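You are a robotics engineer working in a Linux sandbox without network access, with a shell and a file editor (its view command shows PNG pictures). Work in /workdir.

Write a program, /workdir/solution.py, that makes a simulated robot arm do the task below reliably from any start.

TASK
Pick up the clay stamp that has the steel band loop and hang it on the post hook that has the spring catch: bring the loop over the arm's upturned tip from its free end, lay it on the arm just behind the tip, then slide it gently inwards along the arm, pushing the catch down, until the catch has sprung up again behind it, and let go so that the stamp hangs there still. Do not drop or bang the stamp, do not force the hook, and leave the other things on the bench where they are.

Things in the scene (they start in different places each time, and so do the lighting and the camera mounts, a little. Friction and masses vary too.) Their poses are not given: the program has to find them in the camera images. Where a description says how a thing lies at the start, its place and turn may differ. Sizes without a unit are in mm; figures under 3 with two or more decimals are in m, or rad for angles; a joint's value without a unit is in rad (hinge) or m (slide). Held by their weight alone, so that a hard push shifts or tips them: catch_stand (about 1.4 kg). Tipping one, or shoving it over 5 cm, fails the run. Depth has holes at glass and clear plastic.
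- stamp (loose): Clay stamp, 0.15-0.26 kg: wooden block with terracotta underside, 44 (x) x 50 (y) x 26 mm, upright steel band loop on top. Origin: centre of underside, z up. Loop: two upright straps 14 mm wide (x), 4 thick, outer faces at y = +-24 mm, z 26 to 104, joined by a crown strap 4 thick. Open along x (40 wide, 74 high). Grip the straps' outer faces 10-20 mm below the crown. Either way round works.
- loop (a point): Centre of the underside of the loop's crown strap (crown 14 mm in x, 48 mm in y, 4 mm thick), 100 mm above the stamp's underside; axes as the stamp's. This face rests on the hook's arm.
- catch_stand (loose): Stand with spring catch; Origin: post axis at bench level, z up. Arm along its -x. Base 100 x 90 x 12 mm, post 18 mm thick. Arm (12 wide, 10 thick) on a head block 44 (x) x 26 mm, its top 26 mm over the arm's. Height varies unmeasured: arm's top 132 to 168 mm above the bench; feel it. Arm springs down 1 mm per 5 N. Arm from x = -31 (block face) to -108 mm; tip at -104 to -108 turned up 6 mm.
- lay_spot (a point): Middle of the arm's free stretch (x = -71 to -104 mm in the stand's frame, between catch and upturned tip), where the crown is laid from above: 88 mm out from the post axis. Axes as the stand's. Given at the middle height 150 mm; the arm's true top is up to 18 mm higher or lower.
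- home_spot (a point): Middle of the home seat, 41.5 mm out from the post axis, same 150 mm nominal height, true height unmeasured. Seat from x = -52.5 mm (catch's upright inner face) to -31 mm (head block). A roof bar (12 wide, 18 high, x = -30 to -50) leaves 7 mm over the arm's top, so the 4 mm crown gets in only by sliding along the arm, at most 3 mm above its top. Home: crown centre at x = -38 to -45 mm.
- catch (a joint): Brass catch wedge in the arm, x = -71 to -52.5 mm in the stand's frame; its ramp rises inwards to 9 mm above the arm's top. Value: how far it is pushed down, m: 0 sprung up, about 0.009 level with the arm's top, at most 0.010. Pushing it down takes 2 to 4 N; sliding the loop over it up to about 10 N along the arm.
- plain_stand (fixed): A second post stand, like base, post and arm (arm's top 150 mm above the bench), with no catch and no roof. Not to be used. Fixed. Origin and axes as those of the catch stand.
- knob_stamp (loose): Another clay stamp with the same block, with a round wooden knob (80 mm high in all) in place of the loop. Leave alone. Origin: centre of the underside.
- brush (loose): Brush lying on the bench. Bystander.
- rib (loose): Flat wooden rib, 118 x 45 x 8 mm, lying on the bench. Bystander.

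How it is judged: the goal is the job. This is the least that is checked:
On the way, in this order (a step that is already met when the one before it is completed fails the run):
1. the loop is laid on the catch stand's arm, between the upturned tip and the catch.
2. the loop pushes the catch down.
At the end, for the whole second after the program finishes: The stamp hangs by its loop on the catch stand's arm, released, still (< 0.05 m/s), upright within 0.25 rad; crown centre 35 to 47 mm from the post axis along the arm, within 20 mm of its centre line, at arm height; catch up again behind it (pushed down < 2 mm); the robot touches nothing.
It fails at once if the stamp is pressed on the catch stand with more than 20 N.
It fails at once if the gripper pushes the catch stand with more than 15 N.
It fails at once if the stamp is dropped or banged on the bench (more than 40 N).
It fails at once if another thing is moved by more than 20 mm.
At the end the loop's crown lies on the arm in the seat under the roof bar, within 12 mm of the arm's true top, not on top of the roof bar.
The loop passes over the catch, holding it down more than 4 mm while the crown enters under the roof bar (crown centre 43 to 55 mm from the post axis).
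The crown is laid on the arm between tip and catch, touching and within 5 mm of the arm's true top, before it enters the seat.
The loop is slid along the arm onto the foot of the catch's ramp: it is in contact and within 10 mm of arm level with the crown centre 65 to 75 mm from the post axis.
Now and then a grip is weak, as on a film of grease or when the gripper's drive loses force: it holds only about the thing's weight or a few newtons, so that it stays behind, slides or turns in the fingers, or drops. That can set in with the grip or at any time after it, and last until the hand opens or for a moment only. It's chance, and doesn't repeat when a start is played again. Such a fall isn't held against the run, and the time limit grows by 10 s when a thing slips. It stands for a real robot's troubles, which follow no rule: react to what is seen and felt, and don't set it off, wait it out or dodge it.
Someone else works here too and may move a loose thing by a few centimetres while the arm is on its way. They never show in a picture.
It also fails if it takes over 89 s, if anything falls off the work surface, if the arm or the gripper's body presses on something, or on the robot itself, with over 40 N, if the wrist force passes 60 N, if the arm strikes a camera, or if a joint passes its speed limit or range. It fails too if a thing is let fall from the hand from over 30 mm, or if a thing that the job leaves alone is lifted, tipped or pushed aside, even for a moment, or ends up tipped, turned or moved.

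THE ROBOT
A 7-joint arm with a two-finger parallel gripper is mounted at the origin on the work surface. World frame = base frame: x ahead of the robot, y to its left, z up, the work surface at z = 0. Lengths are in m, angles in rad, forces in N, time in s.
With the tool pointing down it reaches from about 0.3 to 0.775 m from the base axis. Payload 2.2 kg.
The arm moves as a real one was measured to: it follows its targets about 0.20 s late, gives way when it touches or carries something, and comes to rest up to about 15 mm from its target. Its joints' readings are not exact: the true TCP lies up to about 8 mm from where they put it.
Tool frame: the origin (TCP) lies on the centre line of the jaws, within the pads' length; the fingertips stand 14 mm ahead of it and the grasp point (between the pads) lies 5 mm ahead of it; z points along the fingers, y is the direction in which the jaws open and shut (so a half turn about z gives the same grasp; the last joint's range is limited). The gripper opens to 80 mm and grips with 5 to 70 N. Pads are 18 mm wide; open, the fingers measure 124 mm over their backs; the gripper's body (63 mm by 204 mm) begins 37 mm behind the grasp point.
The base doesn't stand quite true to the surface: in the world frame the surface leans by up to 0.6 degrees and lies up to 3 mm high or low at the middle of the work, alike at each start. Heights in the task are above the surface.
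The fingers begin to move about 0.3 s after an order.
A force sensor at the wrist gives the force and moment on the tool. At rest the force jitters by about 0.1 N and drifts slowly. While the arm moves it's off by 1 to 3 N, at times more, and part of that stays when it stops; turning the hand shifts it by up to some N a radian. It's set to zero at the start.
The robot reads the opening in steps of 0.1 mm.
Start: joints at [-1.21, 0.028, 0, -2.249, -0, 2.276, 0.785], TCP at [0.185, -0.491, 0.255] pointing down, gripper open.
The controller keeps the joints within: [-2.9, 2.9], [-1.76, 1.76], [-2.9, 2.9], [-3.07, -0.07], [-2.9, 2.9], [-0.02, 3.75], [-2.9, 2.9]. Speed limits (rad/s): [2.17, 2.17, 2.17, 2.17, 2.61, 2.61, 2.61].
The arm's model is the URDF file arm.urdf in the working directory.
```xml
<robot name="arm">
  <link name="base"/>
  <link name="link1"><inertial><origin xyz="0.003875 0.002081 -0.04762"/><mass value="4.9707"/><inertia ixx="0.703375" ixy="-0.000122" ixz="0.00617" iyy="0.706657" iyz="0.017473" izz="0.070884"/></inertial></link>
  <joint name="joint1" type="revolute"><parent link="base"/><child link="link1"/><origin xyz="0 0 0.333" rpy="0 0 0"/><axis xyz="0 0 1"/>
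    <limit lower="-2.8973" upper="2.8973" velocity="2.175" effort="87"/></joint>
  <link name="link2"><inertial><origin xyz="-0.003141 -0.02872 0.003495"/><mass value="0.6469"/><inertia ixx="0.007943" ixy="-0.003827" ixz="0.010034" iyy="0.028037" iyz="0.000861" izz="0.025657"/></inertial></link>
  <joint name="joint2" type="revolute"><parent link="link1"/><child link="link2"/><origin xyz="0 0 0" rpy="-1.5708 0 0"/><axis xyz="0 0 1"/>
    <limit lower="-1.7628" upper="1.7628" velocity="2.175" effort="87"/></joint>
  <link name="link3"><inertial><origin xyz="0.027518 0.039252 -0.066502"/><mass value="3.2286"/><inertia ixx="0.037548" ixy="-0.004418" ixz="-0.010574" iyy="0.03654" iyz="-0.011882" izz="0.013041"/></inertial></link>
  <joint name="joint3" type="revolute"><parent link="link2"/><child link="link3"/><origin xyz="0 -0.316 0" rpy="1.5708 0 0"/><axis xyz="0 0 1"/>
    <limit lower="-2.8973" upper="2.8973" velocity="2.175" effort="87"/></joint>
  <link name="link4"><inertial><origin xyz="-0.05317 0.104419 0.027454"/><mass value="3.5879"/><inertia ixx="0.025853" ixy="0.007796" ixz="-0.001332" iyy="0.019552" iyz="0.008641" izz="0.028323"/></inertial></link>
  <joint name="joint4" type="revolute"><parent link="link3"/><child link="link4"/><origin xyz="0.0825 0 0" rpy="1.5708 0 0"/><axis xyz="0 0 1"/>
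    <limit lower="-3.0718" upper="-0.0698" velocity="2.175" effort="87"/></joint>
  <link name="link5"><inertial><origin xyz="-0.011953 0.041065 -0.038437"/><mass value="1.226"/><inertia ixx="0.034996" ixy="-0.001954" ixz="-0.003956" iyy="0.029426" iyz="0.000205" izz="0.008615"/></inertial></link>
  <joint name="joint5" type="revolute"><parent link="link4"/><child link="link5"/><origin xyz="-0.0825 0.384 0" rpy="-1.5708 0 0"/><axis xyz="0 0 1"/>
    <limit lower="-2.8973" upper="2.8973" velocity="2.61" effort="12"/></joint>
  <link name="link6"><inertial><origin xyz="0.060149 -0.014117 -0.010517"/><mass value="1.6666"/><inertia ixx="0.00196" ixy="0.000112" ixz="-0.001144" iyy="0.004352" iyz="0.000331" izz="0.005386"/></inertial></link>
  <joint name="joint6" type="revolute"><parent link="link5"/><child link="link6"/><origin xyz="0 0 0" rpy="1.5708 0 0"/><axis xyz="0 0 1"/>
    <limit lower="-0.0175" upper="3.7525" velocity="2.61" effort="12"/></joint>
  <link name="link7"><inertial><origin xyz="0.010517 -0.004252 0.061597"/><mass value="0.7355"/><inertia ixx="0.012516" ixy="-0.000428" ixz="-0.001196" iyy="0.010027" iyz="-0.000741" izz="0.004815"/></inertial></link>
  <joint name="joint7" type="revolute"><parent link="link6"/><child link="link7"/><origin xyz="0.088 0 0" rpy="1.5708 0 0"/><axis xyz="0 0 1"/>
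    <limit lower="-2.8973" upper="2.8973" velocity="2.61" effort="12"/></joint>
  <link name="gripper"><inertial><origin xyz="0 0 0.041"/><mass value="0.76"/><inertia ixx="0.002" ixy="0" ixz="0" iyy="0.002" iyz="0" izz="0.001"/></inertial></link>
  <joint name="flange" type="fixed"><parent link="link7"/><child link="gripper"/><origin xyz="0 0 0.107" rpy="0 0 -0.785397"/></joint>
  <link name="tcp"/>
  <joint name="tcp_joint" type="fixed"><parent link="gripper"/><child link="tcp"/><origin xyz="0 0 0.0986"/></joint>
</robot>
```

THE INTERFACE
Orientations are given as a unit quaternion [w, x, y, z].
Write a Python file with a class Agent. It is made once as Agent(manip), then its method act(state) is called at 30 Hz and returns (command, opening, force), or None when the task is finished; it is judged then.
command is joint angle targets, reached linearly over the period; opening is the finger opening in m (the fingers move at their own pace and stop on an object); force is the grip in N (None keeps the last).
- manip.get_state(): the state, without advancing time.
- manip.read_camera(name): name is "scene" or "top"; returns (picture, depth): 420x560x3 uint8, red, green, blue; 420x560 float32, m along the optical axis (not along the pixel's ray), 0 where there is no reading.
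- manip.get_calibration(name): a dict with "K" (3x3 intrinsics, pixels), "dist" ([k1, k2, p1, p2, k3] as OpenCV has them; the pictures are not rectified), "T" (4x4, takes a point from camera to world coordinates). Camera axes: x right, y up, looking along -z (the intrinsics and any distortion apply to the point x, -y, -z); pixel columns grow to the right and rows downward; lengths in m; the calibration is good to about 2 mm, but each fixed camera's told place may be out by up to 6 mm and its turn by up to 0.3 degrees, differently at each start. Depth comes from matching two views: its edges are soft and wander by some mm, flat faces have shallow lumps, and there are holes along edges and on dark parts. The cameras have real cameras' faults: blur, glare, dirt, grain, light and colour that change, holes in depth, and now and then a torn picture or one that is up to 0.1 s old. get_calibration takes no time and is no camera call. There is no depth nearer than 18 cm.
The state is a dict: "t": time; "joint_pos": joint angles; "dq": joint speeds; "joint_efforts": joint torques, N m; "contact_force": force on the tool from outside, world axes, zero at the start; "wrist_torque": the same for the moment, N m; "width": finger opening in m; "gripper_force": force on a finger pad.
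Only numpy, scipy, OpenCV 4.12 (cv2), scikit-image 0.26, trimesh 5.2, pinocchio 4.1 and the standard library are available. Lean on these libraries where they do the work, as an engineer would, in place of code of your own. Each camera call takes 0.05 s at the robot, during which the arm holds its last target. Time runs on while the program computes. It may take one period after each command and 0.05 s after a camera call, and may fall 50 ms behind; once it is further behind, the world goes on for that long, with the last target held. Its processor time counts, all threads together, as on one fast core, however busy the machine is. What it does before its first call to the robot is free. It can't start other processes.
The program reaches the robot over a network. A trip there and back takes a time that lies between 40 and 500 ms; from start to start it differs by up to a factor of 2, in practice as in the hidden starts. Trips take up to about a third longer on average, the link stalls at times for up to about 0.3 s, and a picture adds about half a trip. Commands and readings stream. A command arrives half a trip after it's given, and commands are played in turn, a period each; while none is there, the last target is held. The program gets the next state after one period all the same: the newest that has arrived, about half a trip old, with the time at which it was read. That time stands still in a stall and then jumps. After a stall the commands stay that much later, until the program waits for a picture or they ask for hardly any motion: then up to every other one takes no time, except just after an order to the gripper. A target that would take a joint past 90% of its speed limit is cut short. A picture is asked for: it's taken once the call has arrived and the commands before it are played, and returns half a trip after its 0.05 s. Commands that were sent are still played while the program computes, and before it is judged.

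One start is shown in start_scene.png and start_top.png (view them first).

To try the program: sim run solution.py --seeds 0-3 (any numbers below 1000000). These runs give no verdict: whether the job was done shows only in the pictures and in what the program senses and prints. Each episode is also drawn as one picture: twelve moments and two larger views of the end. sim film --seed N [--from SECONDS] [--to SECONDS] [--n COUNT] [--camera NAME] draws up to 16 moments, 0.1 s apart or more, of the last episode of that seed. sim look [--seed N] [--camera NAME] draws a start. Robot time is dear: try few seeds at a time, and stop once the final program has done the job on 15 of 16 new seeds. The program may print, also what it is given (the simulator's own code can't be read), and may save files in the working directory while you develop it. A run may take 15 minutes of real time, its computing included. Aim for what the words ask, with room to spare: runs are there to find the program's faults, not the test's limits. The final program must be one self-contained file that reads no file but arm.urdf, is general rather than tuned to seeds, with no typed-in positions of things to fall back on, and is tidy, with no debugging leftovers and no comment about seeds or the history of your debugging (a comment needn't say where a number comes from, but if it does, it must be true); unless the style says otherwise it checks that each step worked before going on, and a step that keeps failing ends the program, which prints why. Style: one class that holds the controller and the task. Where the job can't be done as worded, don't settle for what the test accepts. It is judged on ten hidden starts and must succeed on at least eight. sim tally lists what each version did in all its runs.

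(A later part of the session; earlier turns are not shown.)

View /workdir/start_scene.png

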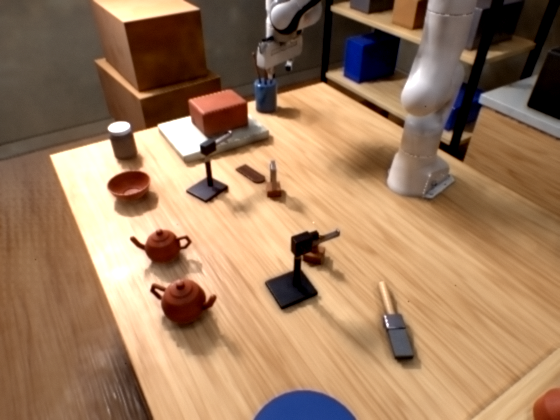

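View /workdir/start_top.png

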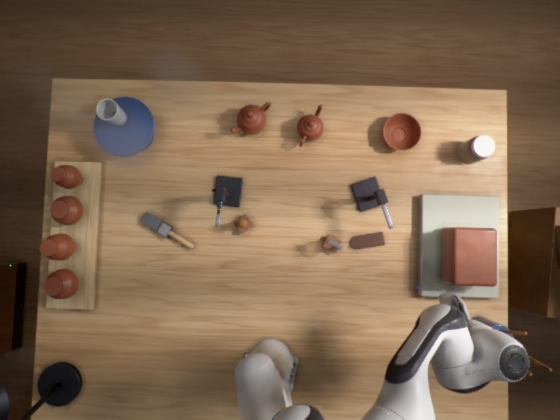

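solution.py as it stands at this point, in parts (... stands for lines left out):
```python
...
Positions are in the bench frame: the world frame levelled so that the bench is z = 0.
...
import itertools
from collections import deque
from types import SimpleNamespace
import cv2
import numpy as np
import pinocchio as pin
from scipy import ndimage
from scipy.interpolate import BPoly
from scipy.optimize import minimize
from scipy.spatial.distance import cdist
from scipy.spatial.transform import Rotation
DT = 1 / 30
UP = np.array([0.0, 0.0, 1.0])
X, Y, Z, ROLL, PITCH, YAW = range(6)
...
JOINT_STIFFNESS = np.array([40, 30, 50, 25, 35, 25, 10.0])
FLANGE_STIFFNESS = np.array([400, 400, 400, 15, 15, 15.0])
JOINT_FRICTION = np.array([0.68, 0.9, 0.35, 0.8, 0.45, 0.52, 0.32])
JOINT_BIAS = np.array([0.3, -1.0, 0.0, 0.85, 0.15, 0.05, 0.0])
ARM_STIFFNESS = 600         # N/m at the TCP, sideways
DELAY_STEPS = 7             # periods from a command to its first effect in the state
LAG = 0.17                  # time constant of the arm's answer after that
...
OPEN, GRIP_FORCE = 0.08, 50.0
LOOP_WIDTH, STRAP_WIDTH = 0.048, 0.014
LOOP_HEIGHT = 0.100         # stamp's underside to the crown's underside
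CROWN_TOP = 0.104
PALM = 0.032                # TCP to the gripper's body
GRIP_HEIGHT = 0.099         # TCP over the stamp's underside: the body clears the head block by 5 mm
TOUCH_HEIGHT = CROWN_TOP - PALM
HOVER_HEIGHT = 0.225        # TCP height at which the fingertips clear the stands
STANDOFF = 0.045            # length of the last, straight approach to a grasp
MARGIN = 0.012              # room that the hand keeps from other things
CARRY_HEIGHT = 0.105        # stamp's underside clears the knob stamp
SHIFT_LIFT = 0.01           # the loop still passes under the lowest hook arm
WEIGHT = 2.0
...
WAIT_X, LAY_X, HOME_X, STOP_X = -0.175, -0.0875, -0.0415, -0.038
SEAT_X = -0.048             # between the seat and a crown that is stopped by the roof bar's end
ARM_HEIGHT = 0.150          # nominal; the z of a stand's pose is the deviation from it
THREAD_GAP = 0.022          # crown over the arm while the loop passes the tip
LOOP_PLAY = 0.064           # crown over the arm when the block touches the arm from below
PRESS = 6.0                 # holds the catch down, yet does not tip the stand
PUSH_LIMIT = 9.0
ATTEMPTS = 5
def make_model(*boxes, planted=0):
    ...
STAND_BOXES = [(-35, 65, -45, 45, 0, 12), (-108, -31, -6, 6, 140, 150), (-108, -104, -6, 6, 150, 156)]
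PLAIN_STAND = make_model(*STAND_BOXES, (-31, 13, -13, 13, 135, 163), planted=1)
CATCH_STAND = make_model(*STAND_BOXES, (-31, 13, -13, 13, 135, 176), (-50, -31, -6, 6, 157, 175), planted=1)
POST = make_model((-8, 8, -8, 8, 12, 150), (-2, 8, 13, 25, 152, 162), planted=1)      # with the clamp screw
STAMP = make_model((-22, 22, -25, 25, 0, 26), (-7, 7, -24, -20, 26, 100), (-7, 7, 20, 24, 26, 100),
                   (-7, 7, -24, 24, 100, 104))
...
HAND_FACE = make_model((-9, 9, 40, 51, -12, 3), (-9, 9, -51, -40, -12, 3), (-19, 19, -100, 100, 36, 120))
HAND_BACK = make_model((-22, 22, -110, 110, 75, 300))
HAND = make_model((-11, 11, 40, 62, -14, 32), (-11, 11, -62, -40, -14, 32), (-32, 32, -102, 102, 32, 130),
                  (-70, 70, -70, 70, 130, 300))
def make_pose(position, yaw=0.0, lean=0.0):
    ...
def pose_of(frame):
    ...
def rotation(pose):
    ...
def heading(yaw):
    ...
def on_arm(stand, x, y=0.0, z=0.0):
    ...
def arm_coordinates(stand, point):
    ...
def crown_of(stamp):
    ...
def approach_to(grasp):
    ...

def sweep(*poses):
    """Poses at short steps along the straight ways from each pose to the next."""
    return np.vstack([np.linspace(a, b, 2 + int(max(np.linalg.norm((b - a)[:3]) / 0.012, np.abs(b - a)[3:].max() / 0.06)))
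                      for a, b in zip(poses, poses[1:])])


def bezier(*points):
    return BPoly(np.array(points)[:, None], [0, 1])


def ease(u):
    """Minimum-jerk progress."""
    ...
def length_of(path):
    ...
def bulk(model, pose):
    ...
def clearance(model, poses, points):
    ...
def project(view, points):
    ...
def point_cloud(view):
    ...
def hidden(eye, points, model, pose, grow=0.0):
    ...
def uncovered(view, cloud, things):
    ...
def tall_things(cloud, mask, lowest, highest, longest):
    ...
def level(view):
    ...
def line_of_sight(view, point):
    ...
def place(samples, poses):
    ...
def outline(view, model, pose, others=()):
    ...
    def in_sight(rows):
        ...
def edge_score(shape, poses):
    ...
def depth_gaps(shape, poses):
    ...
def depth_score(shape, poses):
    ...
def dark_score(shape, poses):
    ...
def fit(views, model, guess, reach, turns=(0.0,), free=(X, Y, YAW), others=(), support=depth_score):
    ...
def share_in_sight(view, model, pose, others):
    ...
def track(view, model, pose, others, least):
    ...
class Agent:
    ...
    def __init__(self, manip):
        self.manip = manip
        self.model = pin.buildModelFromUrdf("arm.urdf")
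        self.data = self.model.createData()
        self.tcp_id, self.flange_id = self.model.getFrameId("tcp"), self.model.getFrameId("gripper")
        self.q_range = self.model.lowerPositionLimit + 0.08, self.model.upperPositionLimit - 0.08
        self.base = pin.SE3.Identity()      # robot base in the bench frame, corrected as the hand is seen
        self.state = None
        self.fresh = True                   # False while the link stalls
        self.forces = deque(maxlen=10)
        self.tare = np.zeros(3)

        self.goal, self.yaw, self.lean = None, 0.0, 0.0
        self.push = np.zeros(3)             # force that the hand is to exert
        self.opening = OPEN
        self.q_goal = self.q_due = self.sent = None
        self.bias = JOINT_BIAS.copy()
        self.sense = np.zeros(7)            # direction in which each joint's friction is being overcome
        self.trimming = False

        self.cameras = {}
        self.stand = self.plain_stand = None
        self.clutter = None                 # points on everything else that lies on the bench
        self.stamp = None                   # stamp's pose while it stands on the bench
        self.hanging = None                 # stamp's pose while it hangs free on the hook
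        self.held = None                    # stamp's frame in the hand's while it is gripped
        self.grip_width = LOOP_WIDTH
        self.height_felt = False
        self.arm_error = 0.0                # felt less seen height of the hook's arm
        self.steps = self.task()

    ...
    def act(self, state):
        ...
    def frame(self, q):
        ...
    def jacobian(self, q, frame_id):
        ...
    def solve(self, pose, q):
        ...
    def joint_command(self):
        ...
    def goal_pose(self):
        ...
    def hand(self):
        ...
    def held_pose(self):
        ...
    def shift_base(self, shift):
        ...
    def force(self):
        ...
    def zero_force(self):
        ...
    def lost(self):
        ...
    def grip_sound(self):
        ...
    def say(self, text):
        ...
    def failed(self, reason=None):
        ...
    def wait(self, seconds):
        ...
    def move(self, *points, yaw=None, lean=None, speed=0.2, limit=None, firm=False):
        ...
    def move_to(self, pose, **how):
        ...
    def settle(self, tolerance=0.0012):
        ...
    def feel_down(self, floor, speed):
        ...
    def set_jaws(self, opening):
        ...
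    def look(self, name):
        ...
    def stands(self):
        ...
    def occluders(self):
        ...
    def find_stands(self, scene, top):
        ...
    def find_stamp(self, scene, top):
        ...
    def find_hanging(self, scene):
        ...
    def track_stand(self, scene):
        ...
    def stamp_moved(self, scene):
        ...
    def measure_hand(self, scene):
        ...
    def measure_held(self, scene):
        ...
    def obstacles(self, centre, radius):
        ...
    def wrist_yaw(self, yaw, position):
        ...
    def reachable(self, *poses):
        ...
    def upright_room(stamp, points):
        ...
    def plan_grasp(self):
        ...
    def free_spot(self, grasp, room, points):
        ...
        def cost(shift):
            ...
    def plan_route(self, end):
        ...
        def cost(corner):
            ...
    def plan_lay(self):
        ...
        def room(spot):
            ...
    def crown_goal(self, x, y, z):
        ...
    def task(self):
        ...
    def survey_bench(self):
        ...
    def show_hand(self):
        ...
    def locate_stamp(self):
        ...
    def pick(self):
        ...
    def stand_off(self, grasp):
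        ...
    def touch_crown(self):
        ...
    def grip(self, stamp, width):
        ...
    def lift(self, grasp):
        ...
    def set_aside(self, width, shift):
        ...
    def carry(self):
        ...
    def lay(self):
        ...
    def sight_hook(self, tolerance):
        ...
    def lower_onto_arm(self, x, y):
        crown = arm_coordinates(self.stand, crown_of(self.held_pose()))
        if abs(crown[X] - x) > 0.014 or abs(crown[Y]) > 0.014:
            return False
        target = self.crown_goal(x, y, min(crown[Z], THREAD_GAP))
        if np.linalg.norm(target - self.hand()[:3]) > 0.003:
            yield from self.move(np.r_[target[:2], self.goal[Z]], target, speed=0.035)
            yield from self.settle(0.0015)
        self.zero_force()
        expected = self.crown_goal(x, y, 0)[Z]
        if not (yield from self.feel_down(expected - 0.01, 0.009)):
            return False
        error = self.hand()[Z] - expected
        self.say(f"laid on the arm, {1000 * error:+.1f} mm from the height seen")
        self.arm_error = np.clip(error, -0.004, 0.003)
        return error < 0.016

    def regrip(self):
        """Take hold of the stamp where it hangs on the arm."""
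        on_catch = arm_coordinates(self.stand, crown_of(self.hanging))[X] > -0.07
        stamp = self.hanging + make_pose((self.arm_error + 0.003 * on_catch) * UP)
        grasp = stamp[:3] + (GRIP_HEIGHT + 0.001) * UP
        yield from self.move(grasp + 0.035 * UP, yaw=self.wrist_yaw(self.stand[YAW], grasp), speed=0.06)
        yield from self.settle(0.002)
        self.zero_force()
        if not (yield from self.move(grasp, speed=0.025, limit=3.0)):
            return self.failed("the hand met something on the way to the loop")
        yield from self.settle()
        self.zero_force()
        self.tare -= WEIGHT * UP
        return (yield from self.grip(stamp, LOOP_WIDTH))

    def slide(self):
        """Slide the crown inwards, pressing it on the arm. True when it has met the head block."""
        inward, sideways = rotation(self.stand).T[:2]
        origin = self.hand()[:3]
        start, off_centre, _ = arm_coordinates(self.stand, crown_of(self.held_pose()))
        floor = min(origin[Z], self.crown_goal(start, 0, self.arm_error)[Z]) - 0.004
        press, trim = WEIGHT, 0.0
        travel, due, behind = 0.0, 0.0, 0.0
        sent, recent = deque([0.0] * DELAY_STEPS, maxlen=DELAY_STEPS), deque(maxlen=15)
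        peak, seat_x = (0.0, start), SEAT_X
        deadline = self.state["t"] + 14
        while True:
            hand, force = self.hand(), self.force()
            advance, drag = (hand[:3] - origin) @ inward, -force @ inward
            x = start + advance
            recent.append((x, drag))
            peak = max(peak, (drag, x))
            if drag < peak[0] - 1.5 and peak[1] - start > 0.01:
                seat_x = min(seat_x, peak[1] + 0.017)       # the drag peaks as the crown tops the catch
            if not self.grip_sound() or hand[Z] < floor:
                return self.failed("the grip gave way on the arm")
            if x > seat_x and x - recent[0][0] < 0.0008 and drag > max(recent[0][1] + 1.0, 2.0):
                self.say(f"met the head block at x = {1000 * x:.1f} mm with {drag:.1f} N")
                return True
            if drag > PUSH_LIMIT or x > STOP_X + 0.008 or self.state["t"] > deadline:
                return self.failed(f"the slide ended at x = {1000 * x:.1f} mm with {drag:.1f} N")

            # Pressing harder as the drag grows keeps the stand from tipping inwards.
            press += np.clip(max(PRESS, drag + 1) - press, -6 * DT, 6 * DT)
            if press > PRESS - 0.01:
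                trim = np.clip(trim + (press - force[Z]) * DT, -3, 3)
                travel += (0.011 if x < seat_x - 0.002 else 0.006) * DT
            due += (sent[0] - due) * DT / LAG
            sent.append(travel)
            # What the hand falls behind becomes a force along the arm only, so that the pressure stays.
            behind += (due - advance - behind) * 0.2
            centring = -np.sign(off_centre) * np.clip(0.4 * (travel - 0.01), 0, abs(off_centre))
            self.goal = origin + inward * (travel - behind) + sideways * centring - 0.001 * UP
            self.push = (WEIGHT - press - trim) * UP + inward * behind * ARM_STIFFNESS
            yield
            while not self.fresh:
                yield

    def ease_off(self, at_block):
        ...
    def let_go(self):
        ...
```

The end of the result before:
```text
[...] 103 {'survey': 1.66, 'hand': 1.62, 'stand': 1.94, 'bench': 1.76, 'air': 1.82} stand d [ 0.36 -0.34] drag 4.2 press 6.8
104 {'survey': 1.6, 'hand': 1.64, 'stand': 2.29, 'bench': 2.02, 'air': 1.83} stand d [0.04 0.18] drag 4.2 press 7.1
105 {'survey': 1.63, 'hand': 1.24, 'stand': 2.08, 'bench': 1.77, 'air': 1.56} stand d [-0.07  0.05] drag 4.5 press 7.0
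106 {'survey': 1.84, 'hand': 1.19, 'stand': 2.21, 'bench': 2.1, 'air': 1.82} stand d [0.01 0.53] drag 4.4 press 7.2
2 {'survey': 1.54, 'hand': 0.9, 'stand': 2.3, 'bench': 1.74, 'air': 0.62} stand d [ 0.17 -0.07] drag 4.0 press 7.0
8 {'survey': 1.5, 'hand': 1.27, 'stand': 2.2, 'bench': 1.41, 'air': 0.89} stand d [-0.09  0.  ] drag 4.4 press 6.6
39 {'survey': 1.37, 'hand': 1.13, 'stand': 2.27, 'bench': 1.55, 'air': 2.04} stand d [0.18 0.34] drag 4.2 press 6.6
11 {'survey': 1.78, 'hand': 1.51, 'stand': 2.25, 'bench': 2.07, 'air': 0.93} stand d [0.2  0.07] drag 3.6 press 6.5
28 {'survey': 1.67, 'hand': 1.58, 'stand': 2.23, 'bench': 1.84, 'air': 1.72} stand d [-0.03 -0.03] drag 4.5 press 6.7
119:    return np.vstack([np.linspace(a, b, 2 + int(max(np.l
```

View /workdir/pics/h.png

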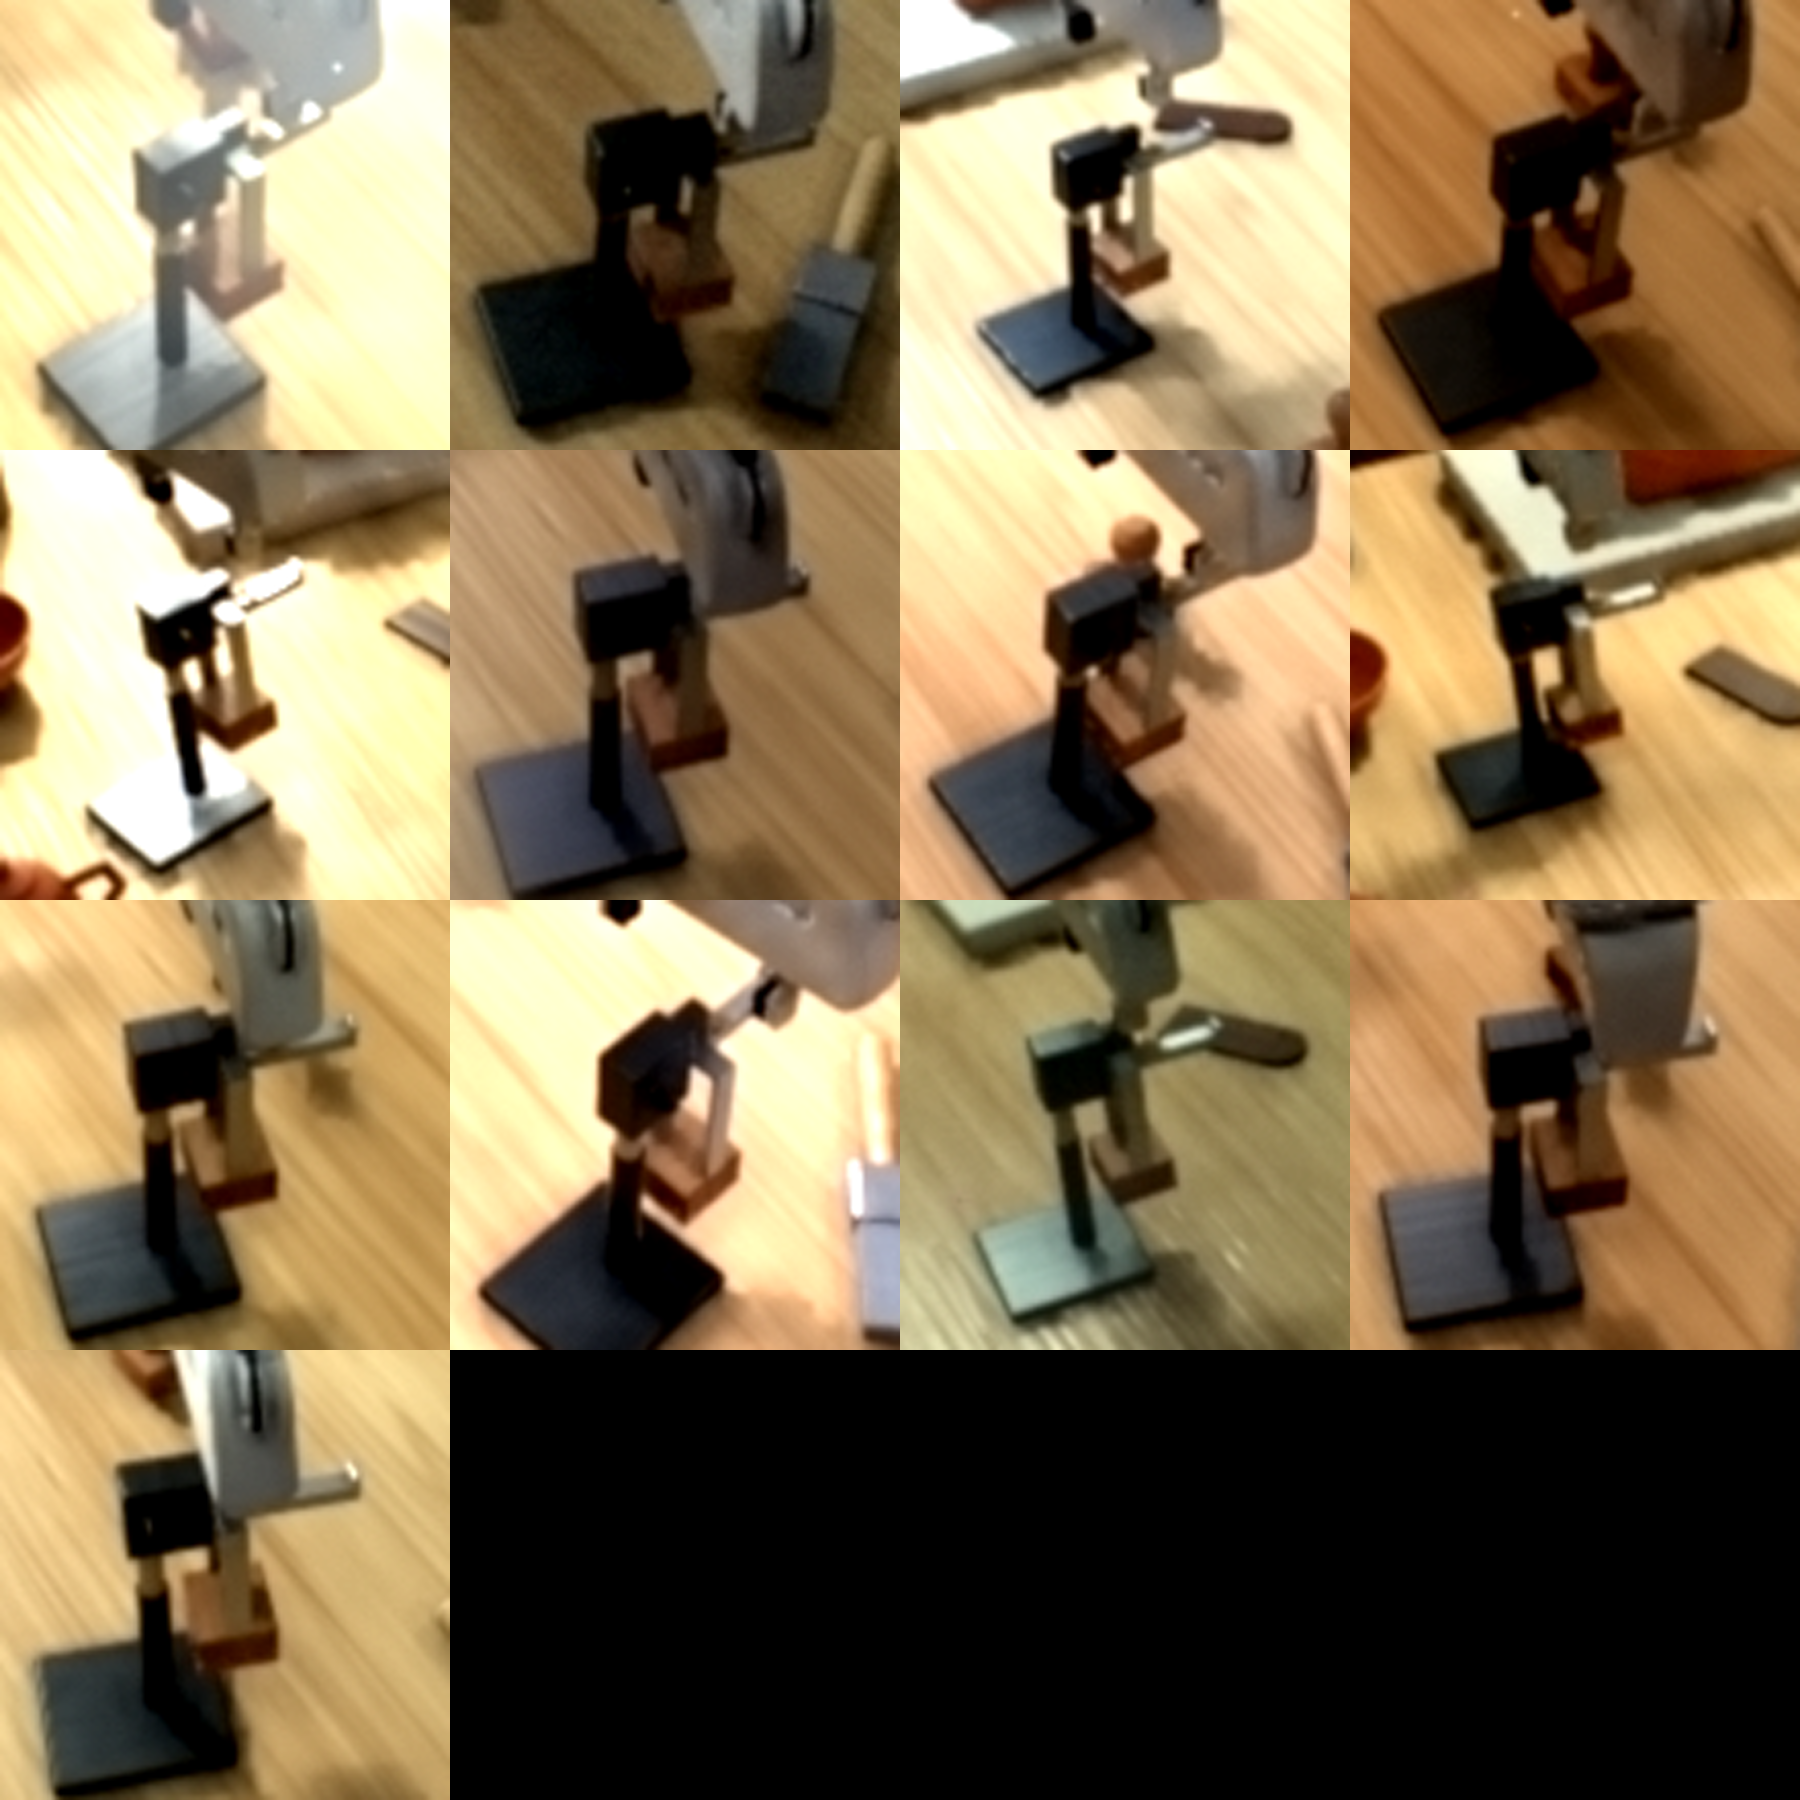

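```bash
cd /workdir; python - <<'E'
s=open('solution.py').read()
def rep(a,b):
    global s
    assert s.count(a)==1,(s.count(a),a);s=s.replace(a,b)
def cut(a,b,new):
    global s
    i=s.index(a);j=s.index(b,i);s=s[:i]+new+s[j:]
rep("        self.arm_error = 0.0                # felt less seen height of the hook's arm\n","")
rep("feel_down(expected - 0.01, 0.009)","feel_down(expected - 0.013, 0.009)")
cut('''        self.say(f"laid on the arm''',"    def regrip",'''        if error > 0.016:
            return False
        self.say(f"laid on the arm, {1000 * error:+.1f} mm from the height seen")
        # The stamp was seen on a line of sight; the felt height says where on that line it is.
        sight = line_of_sight(self.cameras["scene"], self.held_pose()[:3])
        self.shift_base(-0.8 * np.clip(error, -0.007, 0.004) * sight / sight[Z])
        return True

''')
rep("stamp = self.hanging + make_pose((self.arm_error + 0.003 * on_catch) * UP)","stamp = self.hanging + make_pose(0.003 * on_catch * UP)")
rep("self.crown_goal(start, 0, self.arm_error)[Z]) - 0.004","self.crown_goal(start, 0, 0)[Z]) - 0.004")
cut("    return np.vstack([np.linspace(a, b, 2 +","def bezier",'''    legs = []
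    for a, b in itertools.pairwise(poses):
        steps = max(np.linalg.norm((b - a)[:3]) / 0.012, np.abs(b - a)[3:].max() / 0.06)
        legs.append(np.linspace(a, b, 2 + int(steps)))
    return np.vstack(legs)


''')
open('solution.py','w').write(s)
E
cat solution.py; awk 'length>120{print NR}' solution.py
```

```text
"""Hang the loop stamp on the post hook that has the spring catch.

Things are found by fitting box models to the colour edges and the depth of the pictures.
The hand and the held stamp are measured in the same camera as their targets, so that
the errors of the camera and of the joint readings cancel. Heights are felt.

Positions are in the bench frame: the world frame levelled so that the bench is z = 0.
A pose is [x, y, z, roll, pitch, yaw]. The hand's frame lies at the TCP, with z up the fingers
and y across the jaws; its pitch is called its lean.
"""
import itertools
from collections import deque
from types import SimpleNamespace

import cv2
import numpy as np
import pinocchio as pin
from scipy import ndimage
from scipy.interpolate import BPoly
from scipy.optimize import minimize
from scipy.spatial.distance import cdist
from scipy.spatial.transform import Rotation

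DT = 1 / 30
UP = np.array([0.0, 0.0, 1.0])
X, Y, Z, ROLL, PITCH, YAW = range(6)

# The arm acts as a joint spring plus a spring at the flange, with dry friction in the joints.
JOINT_STIFFNESS = np.array([40, 30, 50, 25, 35, 25, 10.0])
FLANGE_STIFFNESS = np.array([400, 400, 400, 15, 15, 15.0])
JOINT_FRICTION = np.array([0.68, 0.9, 0.35, 0.8, 0.45, 0.52, 0.32])
JOINT_BIAS = np.array([0.3, -1.0, 0.0, 0.85, 0.15, 0.05, 0.0])
ARM_STIFFNESS = 600         # N/m at the TCP, sideways
DELAY_STEPS = 7             # periods from a command to its first effect in the state
LAG = 0.17                  # time constant of the arm's answer after that

# Hand and stamp.
OPEN, GRIP_FORCE = 0.08, 50.0
LOOP_WIDTH, STRAP_WIDTH = 0.048, 0.014
LOOP_HEIGHT = 0.100         # stamp's underside to the crown's underside
CROWN_TOP = 0.104
PALM = 0.032                # TCP to the gripper's body
GRIP_HEIGHT = 0.099         # TCP over the stamp's underside: the body clears the head block by 5 mm
TOUCH_HEIGHT = CROWN_TOP - PALM
HOVER_HEIGHT = 0.225        # TCP height at which the fingertips clear the stands
STANDOFF = 0.045            # length of the last, straight approach to a grasp
MARGIN = 0.012              # room that the hand keeps from other things
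CARRY_HEIGHT = 0.105        # stamp's underside clears the knob stamp
SHIFT_LIFT = 0.01           # the loop still passes under the lowest hook arm
WEIGHT = 2.0

# Crown centre along the stand's x axis.
WAIT_X, LAY_X, HOME_X, STOP_X = -0.175, -0.0875, -0.0415, -0.038
SEAT_X = -0.048             # between the seat and a crown that is stopped by the roof bar's end
ARM_HEIGHT = 0.150          # nominal; the z of a stand's pose is the deviation from it
THREAD_GAP = 0.022          # crown over the arm while the loop passes the tip
LOOP_PLAY = 0.064           # crown over the arm when the block touches the arm from below
PRESS = 6.0                 # holds the catch down, yet does not tip the stand
PUSH_LIMIT = 9.0
ATTEMPTS = 5


def make_model(*boxes, planted=0):
    """Boxes (x0, x1, y0, y1, z0, z1) in mm. The first `planted` ignore the pose's z."""
    return SimpleNamespace(boxes=np.reshape(boxes, (-1, 3, 2)) / 1000,
                           rises=(np.arange(len(boxes)) >= planted).astype(float))


STAND_BOXES = [(-35, 65, -45, 45, 0, 12), (-108, -31, -6, 6, 140, 150), (-108, -104, -6, 6, 150, 156)]
PLAIN_STAND = make_model(*STAND_BOXES, (-31, 13, -13, 13, 135, 163), planted=1)
CATCH_STAND = make_model(*STAND_BOXES, (-31, 13, -13, 13, 135, 176), (-50, -31, -6, 6, 157, 175), planted=1)
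POST = make_model((-8, 8, -8, 8, 12, 150), (-2, 8, 13, 25, 152, 162), planted=1)      # with the clamp screw
STAMP = make_model((-22, 22, -25, 25, 0, 26), (-7, 7, -24, -20, 26, 100), (-7, 7, 20, 24, 26, 100),
                   (-7, 7, -24, 24, 100, 104))
# The open hand as the camera sees it, the rounded part to leave out of that, and the room it takes.
HAND_FACE = make_model((-9, 9, 40, 51, -12, 3), (-9, 9, -51, -40, -12, 3), (-19, 19, -100, 100, 36, 120))
HAND_BACK = make_model((-22, 22, -110, 110, 75, 300))
HAND = make_model((-11, 11, 40, 62, -14, 32), (-11, 11, -62, -40, -14, 32), (-32, 32, -102, 102, 32, 130),
                  (-70, 70, -70, 70, 130, 300))


def make_pose(position, yaw=0.0, lean=0.0):
    return np.r_[position, 0.0, lean, yaw]


def pose_of(frame):
    return np.r_[frame.translation, pin.rpy.matrixToRpy(frame.rotation)]


def rotation(pose):
    return pin.rpy.rpyToMatrix(*pose[3:])


def heading(yaw):
    return np.array([np.cos(yaw), np.sin(yaw), 0.0])


def on_arm(stand, x, y=0.0, z=0.0):
    """The point at (x, y) in the stand's frame and z above the top of its arm."""
    return stand[:3] + rotation(stand) @ [x, y, ARM_HEIGHT + z]


def arm_coordinates(stand, point):
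    return rotation(stand).T @ (point - stand[:3]) - ARM_HEIGHT * UP


def crown_of(stamp):
    return stamp[:3] + rotation(stamp) @ (LOOP_HEIGHT * UP)


def approach_to(grasp):
    """The hand's poses on its way to a grasp: high above, standing off along the fingers, there."""
    standoff = grasp + make_pose(STANDOFF * rotation(grasp)[:, Z])
    return [np.r_[standoff[:2], HOVER_HEIGHT, standoff[3:]], standoff, grasp]


def sweep(*poses):
    """Poses at short steps along the straight ways from each pose to the next."""
    legs = []
    for a, b in itertools.pairwise(poses):
        steps = max(np.linalg.norm((b - a)[:3]) / 0.012, np.abs(b - a)[3:].max() / 0.06)
        legs.append(np.linspace(a, b, 2 + int(steps)))
    return np.vstack(legs)


def bezier(*points):
    return BPoly(np.array(points)[:, None], [0, 1])


def ease(u):
    """Minimum-jerk progress."""
    return u ** 3 * (10 - 15 * u + 6 * u * u)


def length_of(path):
    return np.linalg.norm(np.diff(path, axis=0), axis=1).sum()


def bulk(model, pose):
    """Points that fill a model."""
    rows = [(*point, rises) for box, rises in zip(model.boxes, model.rises)
            for point in itertools.product(*(np.linspace(lo, hi, 2 + int((hi - lo) / 0.013)) for lo, hi in box))]
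    return place(np.array(rows), pose[None])[0]


def clearance(model, poses, points):
    """Least distance from the points to a model at any of the poses; negative inside it."""
    centres, halves = model.boxes.mean(-1), np.ptp(model.boxes, axis=-1) / 2
    least = np.inf
    for pose in poses:
        out = np.abs(((points - pose[:3]) @ rotation(pose))[:, None] - centres) - halves
        least = (np.linalg.norm(np.maximum(out, 0), axis=-1) + np.minimum(out.max(-1), 0)).min(initial=least)
    return least


def project(view, points):
    """Pixels and depths of points."""
    local = (points - view.T[:3, 3]) @ view.T[:3, :3]
    depth = -local[..., 2]
    pixels = local[..., :2] / depth[..., None] * [view.K[0, 0], -view.K[1, 1]] + view.K[:2, 2]
    return pixels.astype(np.float32), depth


def point_cloud(view):
    v, u = np.indices(view.depth.shape)
    rays = np.stack([(u - view.K[0, 2]) / view.K[0, 0], (view.K[1, 2] - v) / view.K[1, 1], -np.ones(u.shape)], -1)
    return (rays * view.depth[..., None]) @ view.T[:3, :3].T + view.T[:3, 3]


def hidden(eye, points, model, pose, grow=0.0):
    """Which of the points the model, grown on all sides, hides from the eye."""
    turn = rotation(pose)
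    boxes = model.boxes + np.outer((model.rises - 1) * pose[Z], UP)[..., None] + [-grow, grow]
    cuts = (boxes - ((eye - pose[:3]) @ turn)[:, None]) / ((points - eye) @ turn + 1e-12)[:, None, :, None]
    enter, leave = cuts.min(-1).max(-1), cuts.max(-1).min(-1)
    return ((enter < leave) & (enter < 0.999)).any(-1)


def uncovered(view, cloud, things):
    """Mask of what rises from the bench and is neither one of the things nor the robot, nor their blurred rims."""
    eye, height = view.T[:3, 3], np.nan_to_num(cloud[..., Z]).astype(np.float32)
    raised = cv2.medianBlur(height, 5) > 0.005
    raised &= ~ndimage.binary_dilation(height > 0.23, iterations=6) & ~(np.linalg.norm(cloud, axis=-1) > 0.9)
    for model, pose in things:
        near = raised & (np.linalg.norm(cloud[..., :2] - pose[:2], axis=-1) < 0.2)
        raised[near] = ~hidden(eye, 2 * cloud[near] - eye, model, pose, grow=0.008)
    sound = (height > 0) & (height < cv2.medianBlur(height, 3) + 0.02)
    return ndimage.binary_opening(raised, np.ones((3, 3))) & sound


def tall_things(cloud, mask, lowest, highest, longest):
    """Tops of the separate things within reach, in a range of heights: points, centre and long axis."""
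    labels, _ = ndimage.label(ndimage.binary_closing(mask, np.ones((3, 3))), np.ones((3, 3)))
    for label, window in enumerate(ndimage.find_objects(labels), 1):
        points = cloud[window][(labels[window] == label) & mask[window]]
        if len(points) < 10:
            continue
        height = np.percentile(points[:, Z], 92)
        points = points[points[:, Z] > 0.72 * height]
        centre = points.mean(0) * [1, 1, 0]
        axis = np.r_[np.linalg.svd((points - centre)[:, :2], full_matrices=False)[2][0], 0]
        if lowest < height < highest and np.ptp(points @ axis) < longest and 0.3 < np.linalg.norm(centre) < 0.775:
            yield points, centre, axis


def level(view):
    """Correct the camera's pose so that the bench is z = 0. Returns the turn that took."""
    points = point_cloud(view)[::3, ::3].reshape(-1, 3)
    reach = np.hypot(points[:, X], points[:, Y])
    points = points[(reach < 0.75) & (points[:, X] > 0.25) & (np.abs(points[:, Z]) < 0.035)]
    middle = points.mean(0) * [1, 1, 0]
    terms = np.c_[points[:, :2] - middle[:2], np.ones(len(points))]
    plane = np.array([0, 0, np.median(points[:, Z])])
    for tolerance in (0.012, 0.006, 0.004, 0.004):
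        near = np.abs(terms @ plane - points[:, Z]) < tolerance
        plane = np.linalg.lstsq(terms[near], points[near, Z], rcond=None)[0]
    turn = np.array([-plane[1], plane[0], 0.0])
    matrix = Rotation.from_rotvec(turn).as_matrix()
    view.T[:3, :3] = matrix @ view.T[:3, :3]
    view.T[:3, 3] = matrix @ (view.T[:3, 3] - middle - plane[2] * UP) + middle
    return turn


def line_of_sight(view, point):
    ray = point - view.T[:3, 3]
    return ray / np.linalg.norm(ray)


def place(samples, poses):
    """Sample points (x, y, z, rises) of a model at each of the poses, which share one turn."""
    shifts = poses[:, None, :3] * np.c_[np.ones((len(samples), 2)), samples[:, 3]]
    return samples[:, :3] @ rotation(poses[0]).T + shifts


def outline(view, model, pose, others=()):
    """What the camera would see of a model: points on its edges and points on its faces."""
    eye, turn = view.T[:3, 3], rotation(pose)
    local_eye = (eye - pose[:3]) @ turn
    edges, faces = [], []
    for box, rises in zip(model.boxes, model.rises):
        facing = np.c_[local_eye < box[:, 0], local_eye > box[:, 1]]
        fine, coarse = ([np.linspace(lo, hi, 2 * max(1, int((hi - lo) / step)) + 1)[1::2] for lo, hi in box]
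                        for step in (0.004, 0.007))
        for a, b, c in ((0, 1, 2), (1, 2, 0), (2, 0, 1)):
            for i, j in itertools.product((0, 1), repeat=2):
                if facing[b, i] or facing[c, j]:
                    rows = np.zeros((len(fine[a]), 8))
                    rows[:, a], rows[:, b], rows[:, c], rows[:, 3] = fine[a], box[b, i], box[c, j], rises
                    rows[:, 4 + a] = 0.001
                    rows[:, 7] = 0.4 if facing[b, i] and facing[c, j] else 1.0
                    edges.append(rows)
            for level in box[a, facing[a]]:
                rows = np.full((len(coarse[b]) * len(coarse[c]), 4), rises)
                rows[:, a] = level
                rows[:, b], rows[:, c] = (grid.ravel() for grid in np.meshgrid(coarse[b], coarse[c]))
                faces.append(rows)

    def in_sight(rows):
        points = place(rows, pose[None])[0]
        return rows[~np.any([hidden(eye, points, *thing) for thing in ((model, pose), *others)], axis=0)]

    edges, faces = in_sight(np.vstack(edges)), in_sight(np.vstack(faces))
    points = place(edges, pose[None])[0]
    along = project(view, points + edges[:, 4:7] @ turn.T)[0] - project(view, points)[0]
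    length = np.linalg.norm(along, axis=1) + 1e-6
    return SimpleNamespace(view=view, edges=edges, faces=faces, along=along / length[:, None],
                           weights=edges[:, 7] * length / (edges[:, 7] @ length + 1e-6))


def edge_score(shape, poses):
    """How well the picture's edges lie along the outline, for each pose."""
    if not len(shape.edges):
        return np.zeros(len(poses))
    pixels = project(shape.view, place(shape.edges, poses))[0]
    du, dv = (cv2.remap(slope, pixels, None, cv2.INTER_CUBIC) for slope in shape.view.slopes)
    tu, tv = shape.along[:, :1], shape.along[:, 1:]
    across, along = np.linalg.norm(du * tv - dv * tu, axis=-1), np.linalg.norm(du * tu + dv * tv, axis=-1)
    return np.log1p(np.maximum(across - along, 0) / 10) @ shape.weights


def depth_gaps(shape, poses):
    """Measured less expected depth of the face points, NaN in holes."""
    pixels, depth = project(shape.view, place(shape.faces, poses))
    return cv2.remap(shape.view.depth, pixels, None, cv2.INTER_NEAREST) - depth


def depth_score(shape, poses):
    """Share of the faces that the depth confirms. Thin parts read too far, never too near."""
    if not len(shape.faces):
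        return np.zeros(len(poses))
    gaps = depth_gaps(shape, poses)
    return np.nan_to_num(np.exp(-(gaps / np.where(gaps > 0, 0.02, 0.01)) ** 2), nan=0.5).mean(1)


def dark_score(shape, poses):
    """How much darker than their surroundings the faces are."""
    pixels = project(shape.view, place(shape.faces, poses))[0]
    return cv2.remap(shape.view.darkness, pixels, None, cv2.INTER_LINEAR).mean(1)


def fit(views, model, guess, reach, turns=(0.0,), free=(X, Y, YAW), others=(), support=depth_score):
    """Best pose of a model and its score: a grid search about the guess, then a polish.

    reach: half sizes of the grid in x, y and z. turns: changes of yaw to try.
    free: the coordinates to polish. others: (model, pose) of what may hide it.
    """
    axes = [np.arange(-int(r / 0.003), int(r / 0.003) + 1) * 0.003 for r in reach]
    grid = np.stack(np.meshgrid(*axes, 0, 0, 0), -1).reshape(-1, 6)
    starts = []
    for turn in turns:
        centre = guess + make_pose(np.zeros(3), turn)
        shapes = [outline(view, model, centre, others) for view in views]
        poses = centre + grid
        backing = sum(support(shape, poses) for shape in shapes)
        likely = np.argsort(-backing)[:120]
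        scores = backing[likely] + sum(edge_score(shape, poses[likely]) for shape in shapes)
        starts += [(scores[i], poses[likely[i]]) for i in np.argsort(-scores)[:2]]

    steps = np.diag([0.002, 0.002, 0.002, 0.03, 0.03, 0.04])[list(free)]
    simplex = np.vstack([np.zeros(len(free)), np.eye(len(free))])
    results = []
    for _, start in sorted(starts, key=lambda item: -item[0])[:3]:
        shapes = [outline(view, model, start, others) for view in views]
        best = minimize(lambda u: -sum(edge_score(shape, (start + u @ steps)[None])[0] for shape in shapes),
                        simplex[0], method="Nelder-Mead",
< truncated lines 326-806 >
...1f} mm, y = {1000 * y:.1f} mm")
                if x > SEAT_X:
                    self.say("done: the stamp hangs in the seat behind the catch")
                    return
        raise RuntimeError(f"the stamp is not in the seat after {ATTEMPTS} attempts")

    def survey_bench(self):
        """Find the stands and the standing stamp, with the arm out of the cameras' way."""
        for _ in range(3):
            first = not self.cameras
            scene, top = self.look("scene"), self.look("top")
            if first:
                tilt = Rotation.from_rotvec((level(scene) + level(top)) / 2).as_matrix()
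                self.base = pin.SE3(tilt, self.goal - tilt @ self.goal)
            if self.find_stands(scene, top) and self.find_stamp(scene, top):
                return
        raise RuntimeError("no catch stand is to be seen" if self.stand is None
                           else "the loop stamp is not to be seen upright on the bench")

    def show_hand(self):
        """Hover over the stamp with the hand's broad side to the scene camera, and measure its place."""
        for rise in (0.0, 0.04, 0.08):
            hover = self.stamp[:3] + (HOVER_HEIGHT + rise) * UP
            sight = line_of_sight(self.cameras["scene"], hover)
            arc = 0.2 * np.linalg.norm(hover - self.goal) * UP
            yaw = self.wrist_yaw(np.arctan2(sight[Y], sight[X]), hover)
            yield from self.move(self.goal + arc, hover + arc, hover, yaw=yaw, speed=0.27)
            yield from self.settle(0.003)
            scene = self.look("scene")
            if self.measure_hand(scene):
                self.track_stand(scene)
                self.stamp_moved(scene)
                return
        raise RuntimeError("the hand is not to be seen")

    def locate_stamp(self):
        """Lift the empty hand clear and find the stamp: on the hook, about where it was, or further off."""
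        yield from self.move(np.r_[self.goal[:2], max(self.goal[Z] + 0.015, HOVER_HEIGHT)], speed=0.12)
        yield from self.wait(0.4)
        for _ in range(2):
            scene = self.look("scene")
            self.track_stand(scene)
            self.hanging = self.find_hanging(scene)
            if self.hanging is not None:
                return
            if self.stamp is not None:
                self.stamp = track(scene, STAMP, self.stamp, self.occluders(), 1.5)
                if self.stamp is not None:
                    return
        azimuth = np.arctan2(self.goal[Y], self.goal[X])
        parked = 0.3 * heading(azimuth) + 0.3 * UP
        yield from self.move(np.r_[self.goal[:2], parked[Z]], parked, yaw=self.wrist_yaw(azimuth, parked), lean=0.0)
        yield from self.wait(0.4)
        self.survey_bench()

    def pick(self):
        """Grip the standing stamp upright and lift it, moving it to a free spot first if need be."""
        for _ in range(ATTEMPTS):
            if self.stamp is None:
                return False
            grasp, width, shift = self.plan_grasp()
            planned_for = self.stamp
            yield from self.stand_off(grasp)
            if self.stamp_moved(self.look("scene")):
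                continue
            grasp = grasp + (self.stamp - planned_for)
            self.zero_force()
            if shift is None and not self.height_felt and not (yield from self.touch_crown()):
                return self.failed("the crown was not felt where it should be")
            if not (yield from self.move_to(grasp, speed=0.04, limit=4.0)):
                return self.failed("the hand met something on the way to the loop")
            yield from self.settle(0.0015 if shift is None else 0.003)
            if shift is None and self.stamp_moved(self.look("scene")):
                yield from self.move_to(approach_to(grasp)[1], speed=0.06)
                continue
            if shift is None:
                return (yield from self.lift(grasp))
            if not (yield from self.set_aside(width, shift)):
                return self.failed("the stamp could not be moved to a free spot")
            yield from self.let_go()
        return self.failed("the stamp does not stay where it is seen")

    def stand_off(self, grasp):
        """Bring the hand to the start of the straight approach, over the top if the direct way is not clear."""
        above, standoff, _ = approach_to(grasp)
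        points = np.vstack([self.obstacles(grasp, 0.36), bulk(STAMP, self.stamp)])
        needed = np.clip(clearance(HAND, [self.goal_pose(), standoff], points) - 0.003, MARGIN, 2 * MARGIN)
        if clearance(HAND, sweep(self.goal_pose(), standoff), points) < needed or not self.reachable(standoff):
            if self.goal[Z] < HOVER_HEIGHT - 0.01:
                yield from self.move(np.r_[self.goal[:2], HOVER_HEIGHT], speed=0.14)
            yield from self.move_to(above)
        yield from self.move_to(standoff, speed=0.11)
        yield from self.settle(0.003)

    def touch_crown(self):
        """Lay the palm on the crown, which gives the hand's true height over it."""
        if not ((yield from self.move(self.stamp[:3] + (TOUCH_HEIGHT + 0.011) * UP, speed=0.05, limit=4.0))
                and (yield from self.feel_down(TOUCH_HEIGHT - 0.009, 0.014))):
            return False
        self.shift_base((TOUCH_HEIGHT - self.hand()[Z]) * UP)
        self.height_felt = True
        yield from self.move(self.goal + 0.012 * UP, speed=0.06)
        return True

    def grip(self, stamp, width):
        """Close on the loop of the stamp at this pose; the jaws centre it and square it."""
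        self.grip_width = width
        for _ in range(3):
            hand = self.hand()
            yield from self.set_jaws(width - 0.008)
            if self.grip_sound():
                crown = rotation(hand).T @ (crown_of(stamp) - hand[:3]) * [1, 0, 1]
                turn = rotation(make_pose(np.zeros(3), 0.0 if width == LOOP_WIDTH else np.pi / 2))
                turn = rotation(make_pose(np.zeros(3), lean=-hand[PITCH])) @ turn
                self.held = pin.SE3(turn, crown - turn @ (LOOP_HEIGHT * UP))
                return True
            self.say(f"poor grip: {1000 * self.state['width']:.0f} mm, {self.state['gripper_force']:.0f} N")
            missed = abs(self.state["width"] - width) > 0.002
            yield from self.set_jaws(OPEN)
            if missed:
                break
        return False

    def lift(self, grasp):
        """Grip the stamp and raise it. If the grip weakens on the way up, set it back and grip again."""
        for _ in range(3):
            if not (yield from self.grip(self.stamp, LOOP_WIDTH)):
                return False
            self.push = WEIGHT * UP
            if (yield from self.move(grasp[:3] + CARRY_HEIGHT * UP, speed=0.07, firm=True)):
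                return True
            if self.lost() or not (yield from self.move(grasp[:3], speed=0.06)):
                break
            self.say("the grip weakened: the stamp is set back")
            yield from self.wait(0.4)
            if self.lost():
                break
            self.push, self.held = np.zeros(3), None
            yield from self.set_jaws(OPEN)
            yield from self.settle(0.0015)
        return self.failed("the grip does not hold")

    def set_aside(self, width, shift):
        """Grip the stamp, lift it just off the bench, shift it and set it down again."""
        self.say(f"no room to grip upright: moving the stamp {1000 * np.linalg.norm(shift):.0f} mm")
        if not (yield from self.grip(self.stamp, width)):
            return False
        self.push = WEIGHT * UP
        bench = self.goal[Z]
        if not ((yield from self.move(self.goal + SHIFT_LIFT * UP, speed=0.04))
                and (yield from self.move(self.goal + shift, speed=0.06))):
            return False
        yield from self.wait(0.8)
        self.zero_force()
        return (yield from self.feel_down(bench - 0.008, 0.012))

    def carry(self):
        """Bring the stamp round to the free end of the arm."""
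        front = np.r_[on_arm(self.stand, WAIT_X)[:2], self.goal[Z]]
        corner, yaw = self.plan_route(front), self.wrist_yaw(self.stand[YAW], front)
        return (yield from self.move(corner, corner, front, yaw=yaw, speed=0.11)) or self.failed()

    def lay(self):
        """Pass the loop over the tip and lower the crown onto the arm."""
        for _ in range(3):
            if (yield from self.sight_hook(0.003)):
                x, y, gap = self.plan_lay()
                yield from self.move(self.crown_goal(WAIT_X, y, gap), yaw=self.wrist_yaw(self.stand[YAW], self.goal),
                                     speed=0.06)
                yield from self.settle(0.003)
                self.zero_force()
                if ((yield from self.move(self.crown_goal(x, y, gap), speed=0.045, limit=3.0))
                        and (yield from self.sight_hook(0.0015)) and (yield from self.lower_onto_arm(x, y))):
                    return True
                if not self.lost():
                    self.say("the loop did not come onto the arm")
                    self.goal = self.hand()[:3]
                    yield from self.move(np.r_[self.goal[:2], self.crown_goal(x, y, gap)[Z]], speed=0.04)
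                    back = WAIT_X - arm_coordinates(self.stand, self.goal)[X]
                    yield from self.move(self.goal + back * heading(self.stand[YAW]), speed=0.06, limit=4.0)
            if self.lost():
                return self.failed()
        raise RuntimeError("the loop does not come onto the arm")

    def sight_hook(self, tolerance):
        """Come to rest and see the stand and the held stamp in one view."""
        yield from self.settle(tolerance)
        if self.lost():
            return False
        scene = self.look("scene")
        yield
        return not self.lost() and self.track_stand(scene) and self.measure_held(scene)

    def lower_onto_arm(self, x, y):
        crown = arm_coordinates(self.stand, crown_of(self.held_pose()))
        if abs(crown[X] - x) > 0.014 or abs(crown[Y]) > 0.014:
            return False
        target = self.crown_goal(x, y, min(crown[Z], THREAD_GAP))
        if np.linalg.norm(target - self.hand()[:3]) > 0.003:
            yield from self.move(np.r_[target[:2], self.goal[Z]], target, speed=0.035)
            yield from self.settle(0.0015)
        self.zero_force()
        expected = self.crown_goal(x, y, 0)[Z]
        if not (yield from self.feel_down(expected - 0.013, 0.009)):
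            return False
        error = self.hand()[Z] - expected
        if error > 0.016:
            return False
        self.say(f"laid on the arm, {1000 * error:+.1f} mm from the height seen")
        # The stamp was seen on a line of sight; the felt height says where on that line it is.
        sight = line_of_sight(self.cameras["scene"], self.held_pose()[:3])
        self.shift_base(-0.8 * np.clip(error, -0.007, 0.004) * sight / sight[Z])
        return True

    def regrip(self):
        """Take hold of the stamp where it hangs on the arm."""
        on_catch = arm_coordinates(self.stand, crown_of(self.hanging))[X] > -0.07
        stamp = self.hanging + make_pose(0.003 * on_catch * UP)
        grasp = stamp[:3] + (GRIP_HEIGHT + 0.001) * UP
        yield from self.move(grasp + 0.035 * UP, yaw=self.wrist_yaw(self.stand[YAW], grasp), speed=0.06)
        yield from self.settle(0.002)
        self.zero_force()
        if not (yield from self.move(grasp, speed=0.025, limit=3.0)):
            return self.failed("the hand met something on the way to the loop")
        yield from self.settle()
        self.zero_force()
        self.tare -= WEIGHT * UP
        return (yield from self.grip(stamp, LOOP_WIDTH))

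    def slide(self):
        """Slide the crown inwards, pressing it on the arm. True when it has met the head block."""
        inward, sideways = rotation(self.stand).T[:2]
        origin = self.hand()[:3]
        start, off_centre, _ = arm_coordinates(self.stand, crown_of(self.held_pose()))
        floor = min(origin[Z], self.crown_goal(start, 0, 0)[Z]) - 0.004
        press, trim = WEIGHT, 0.0
        travel, due, behind = 0.0, 0.0, 0.0
        sent, recent = deque([0.0] * DELAY_STEPS, maxlen=DELAY_STEPS), deque(maxlen=15)
        peak, seat_x = (0.0, start), SEAT_X
        deadline = self.state["t"] + 14
        while True:
            hand, force = self.hand(), self.force()
            advance, drag = (hand[:3] - origin) @ inward, -force @ inward
            x = start + advance
            recent.append((x, drag))
            peak = max(peak, (drag, x))
            if drag < peak[0] - 1.5 and peak[1] - start > 0.01:
                seat_x = min(seat_x, peak[1] + 0.017)       # the drag peaks as the crown tops the catch
            if not self.grip_sound() or hand[Z] < floor:
                return self.failed("the grip gave way on the arm")
            if x > seat_x and x - recent[0][0] < 0.0008 and drag > max(recent[0][1] + 1.0, 2.0):
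                self.say(f"met the head block at x = {1000 * x:.1f} mm with {drag:.1f} N")
                return True
            if drag > PUSH_LIMIT or x > STOP_X + 0.008 or self.state["t"] > deadline:
                return self.failed(f"the slide ended at x = {1000 * x:.1f} mm with {drag:.1f} N")

            # Pressing harder as the drag grows keeps the stand from tipping inwards.
            press += np.clip(max(PRESS, drag + 1) - press, -6 * DT, 6 * DT)
            if press > PRESS - 0.01:
                trim = np.clip(trim + (press - force[Z]) * DT, -3, 3)
                travel += (0.011 if x < seat_x - 0.002 else 0.006) * DT
            due += (sent[0] - due) * DT / LAG
            sent.append(travel)
            # What the hand falls behind becomes a force along the arm only, so that the pressure stays.
            behind += (due - advance - behind) * 0.2
            centring = -np.sign(off_centre) * np.clip(0.4 * (travel - 0.01), 0, abs(off_centre))
            self.goal = origin + inward * (travel - behind) + sideways * centring - 0.001 * UP
            self.push = (WEIGHT - press - trim) * UP + inward * behind * ARM_STIFFNESS
            yield
            while not self.fresh:
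                yield

    def ease_off(self, at_block):
        """Leave the arm only the stamp's weight, and draw the crown off the head block."""
        self.goal, self.push = self.hand()[:3], np.zeros(3)
        if at_block:
            yield from self.move(self.goal + heading(self.stand[YAW]) * (HOME_X - STOP_X), speed=0.015)
        yield from self.wait(0.5)

    def let_go(self):
        """Open the hand and draw it back along the fingers."""
        if self.held is not None:
            self.stamp = self.held_pose() * [1, 1, 0, 0, 0, 1]
        self.goal, self.push, self.held = self.hand()[:3], np.zeros(3), None
        yield from self.set_jaws(OPEN)
        yield from self.move_to(approach_to(self.goal_pose())[1], speed=0.09)
703
```

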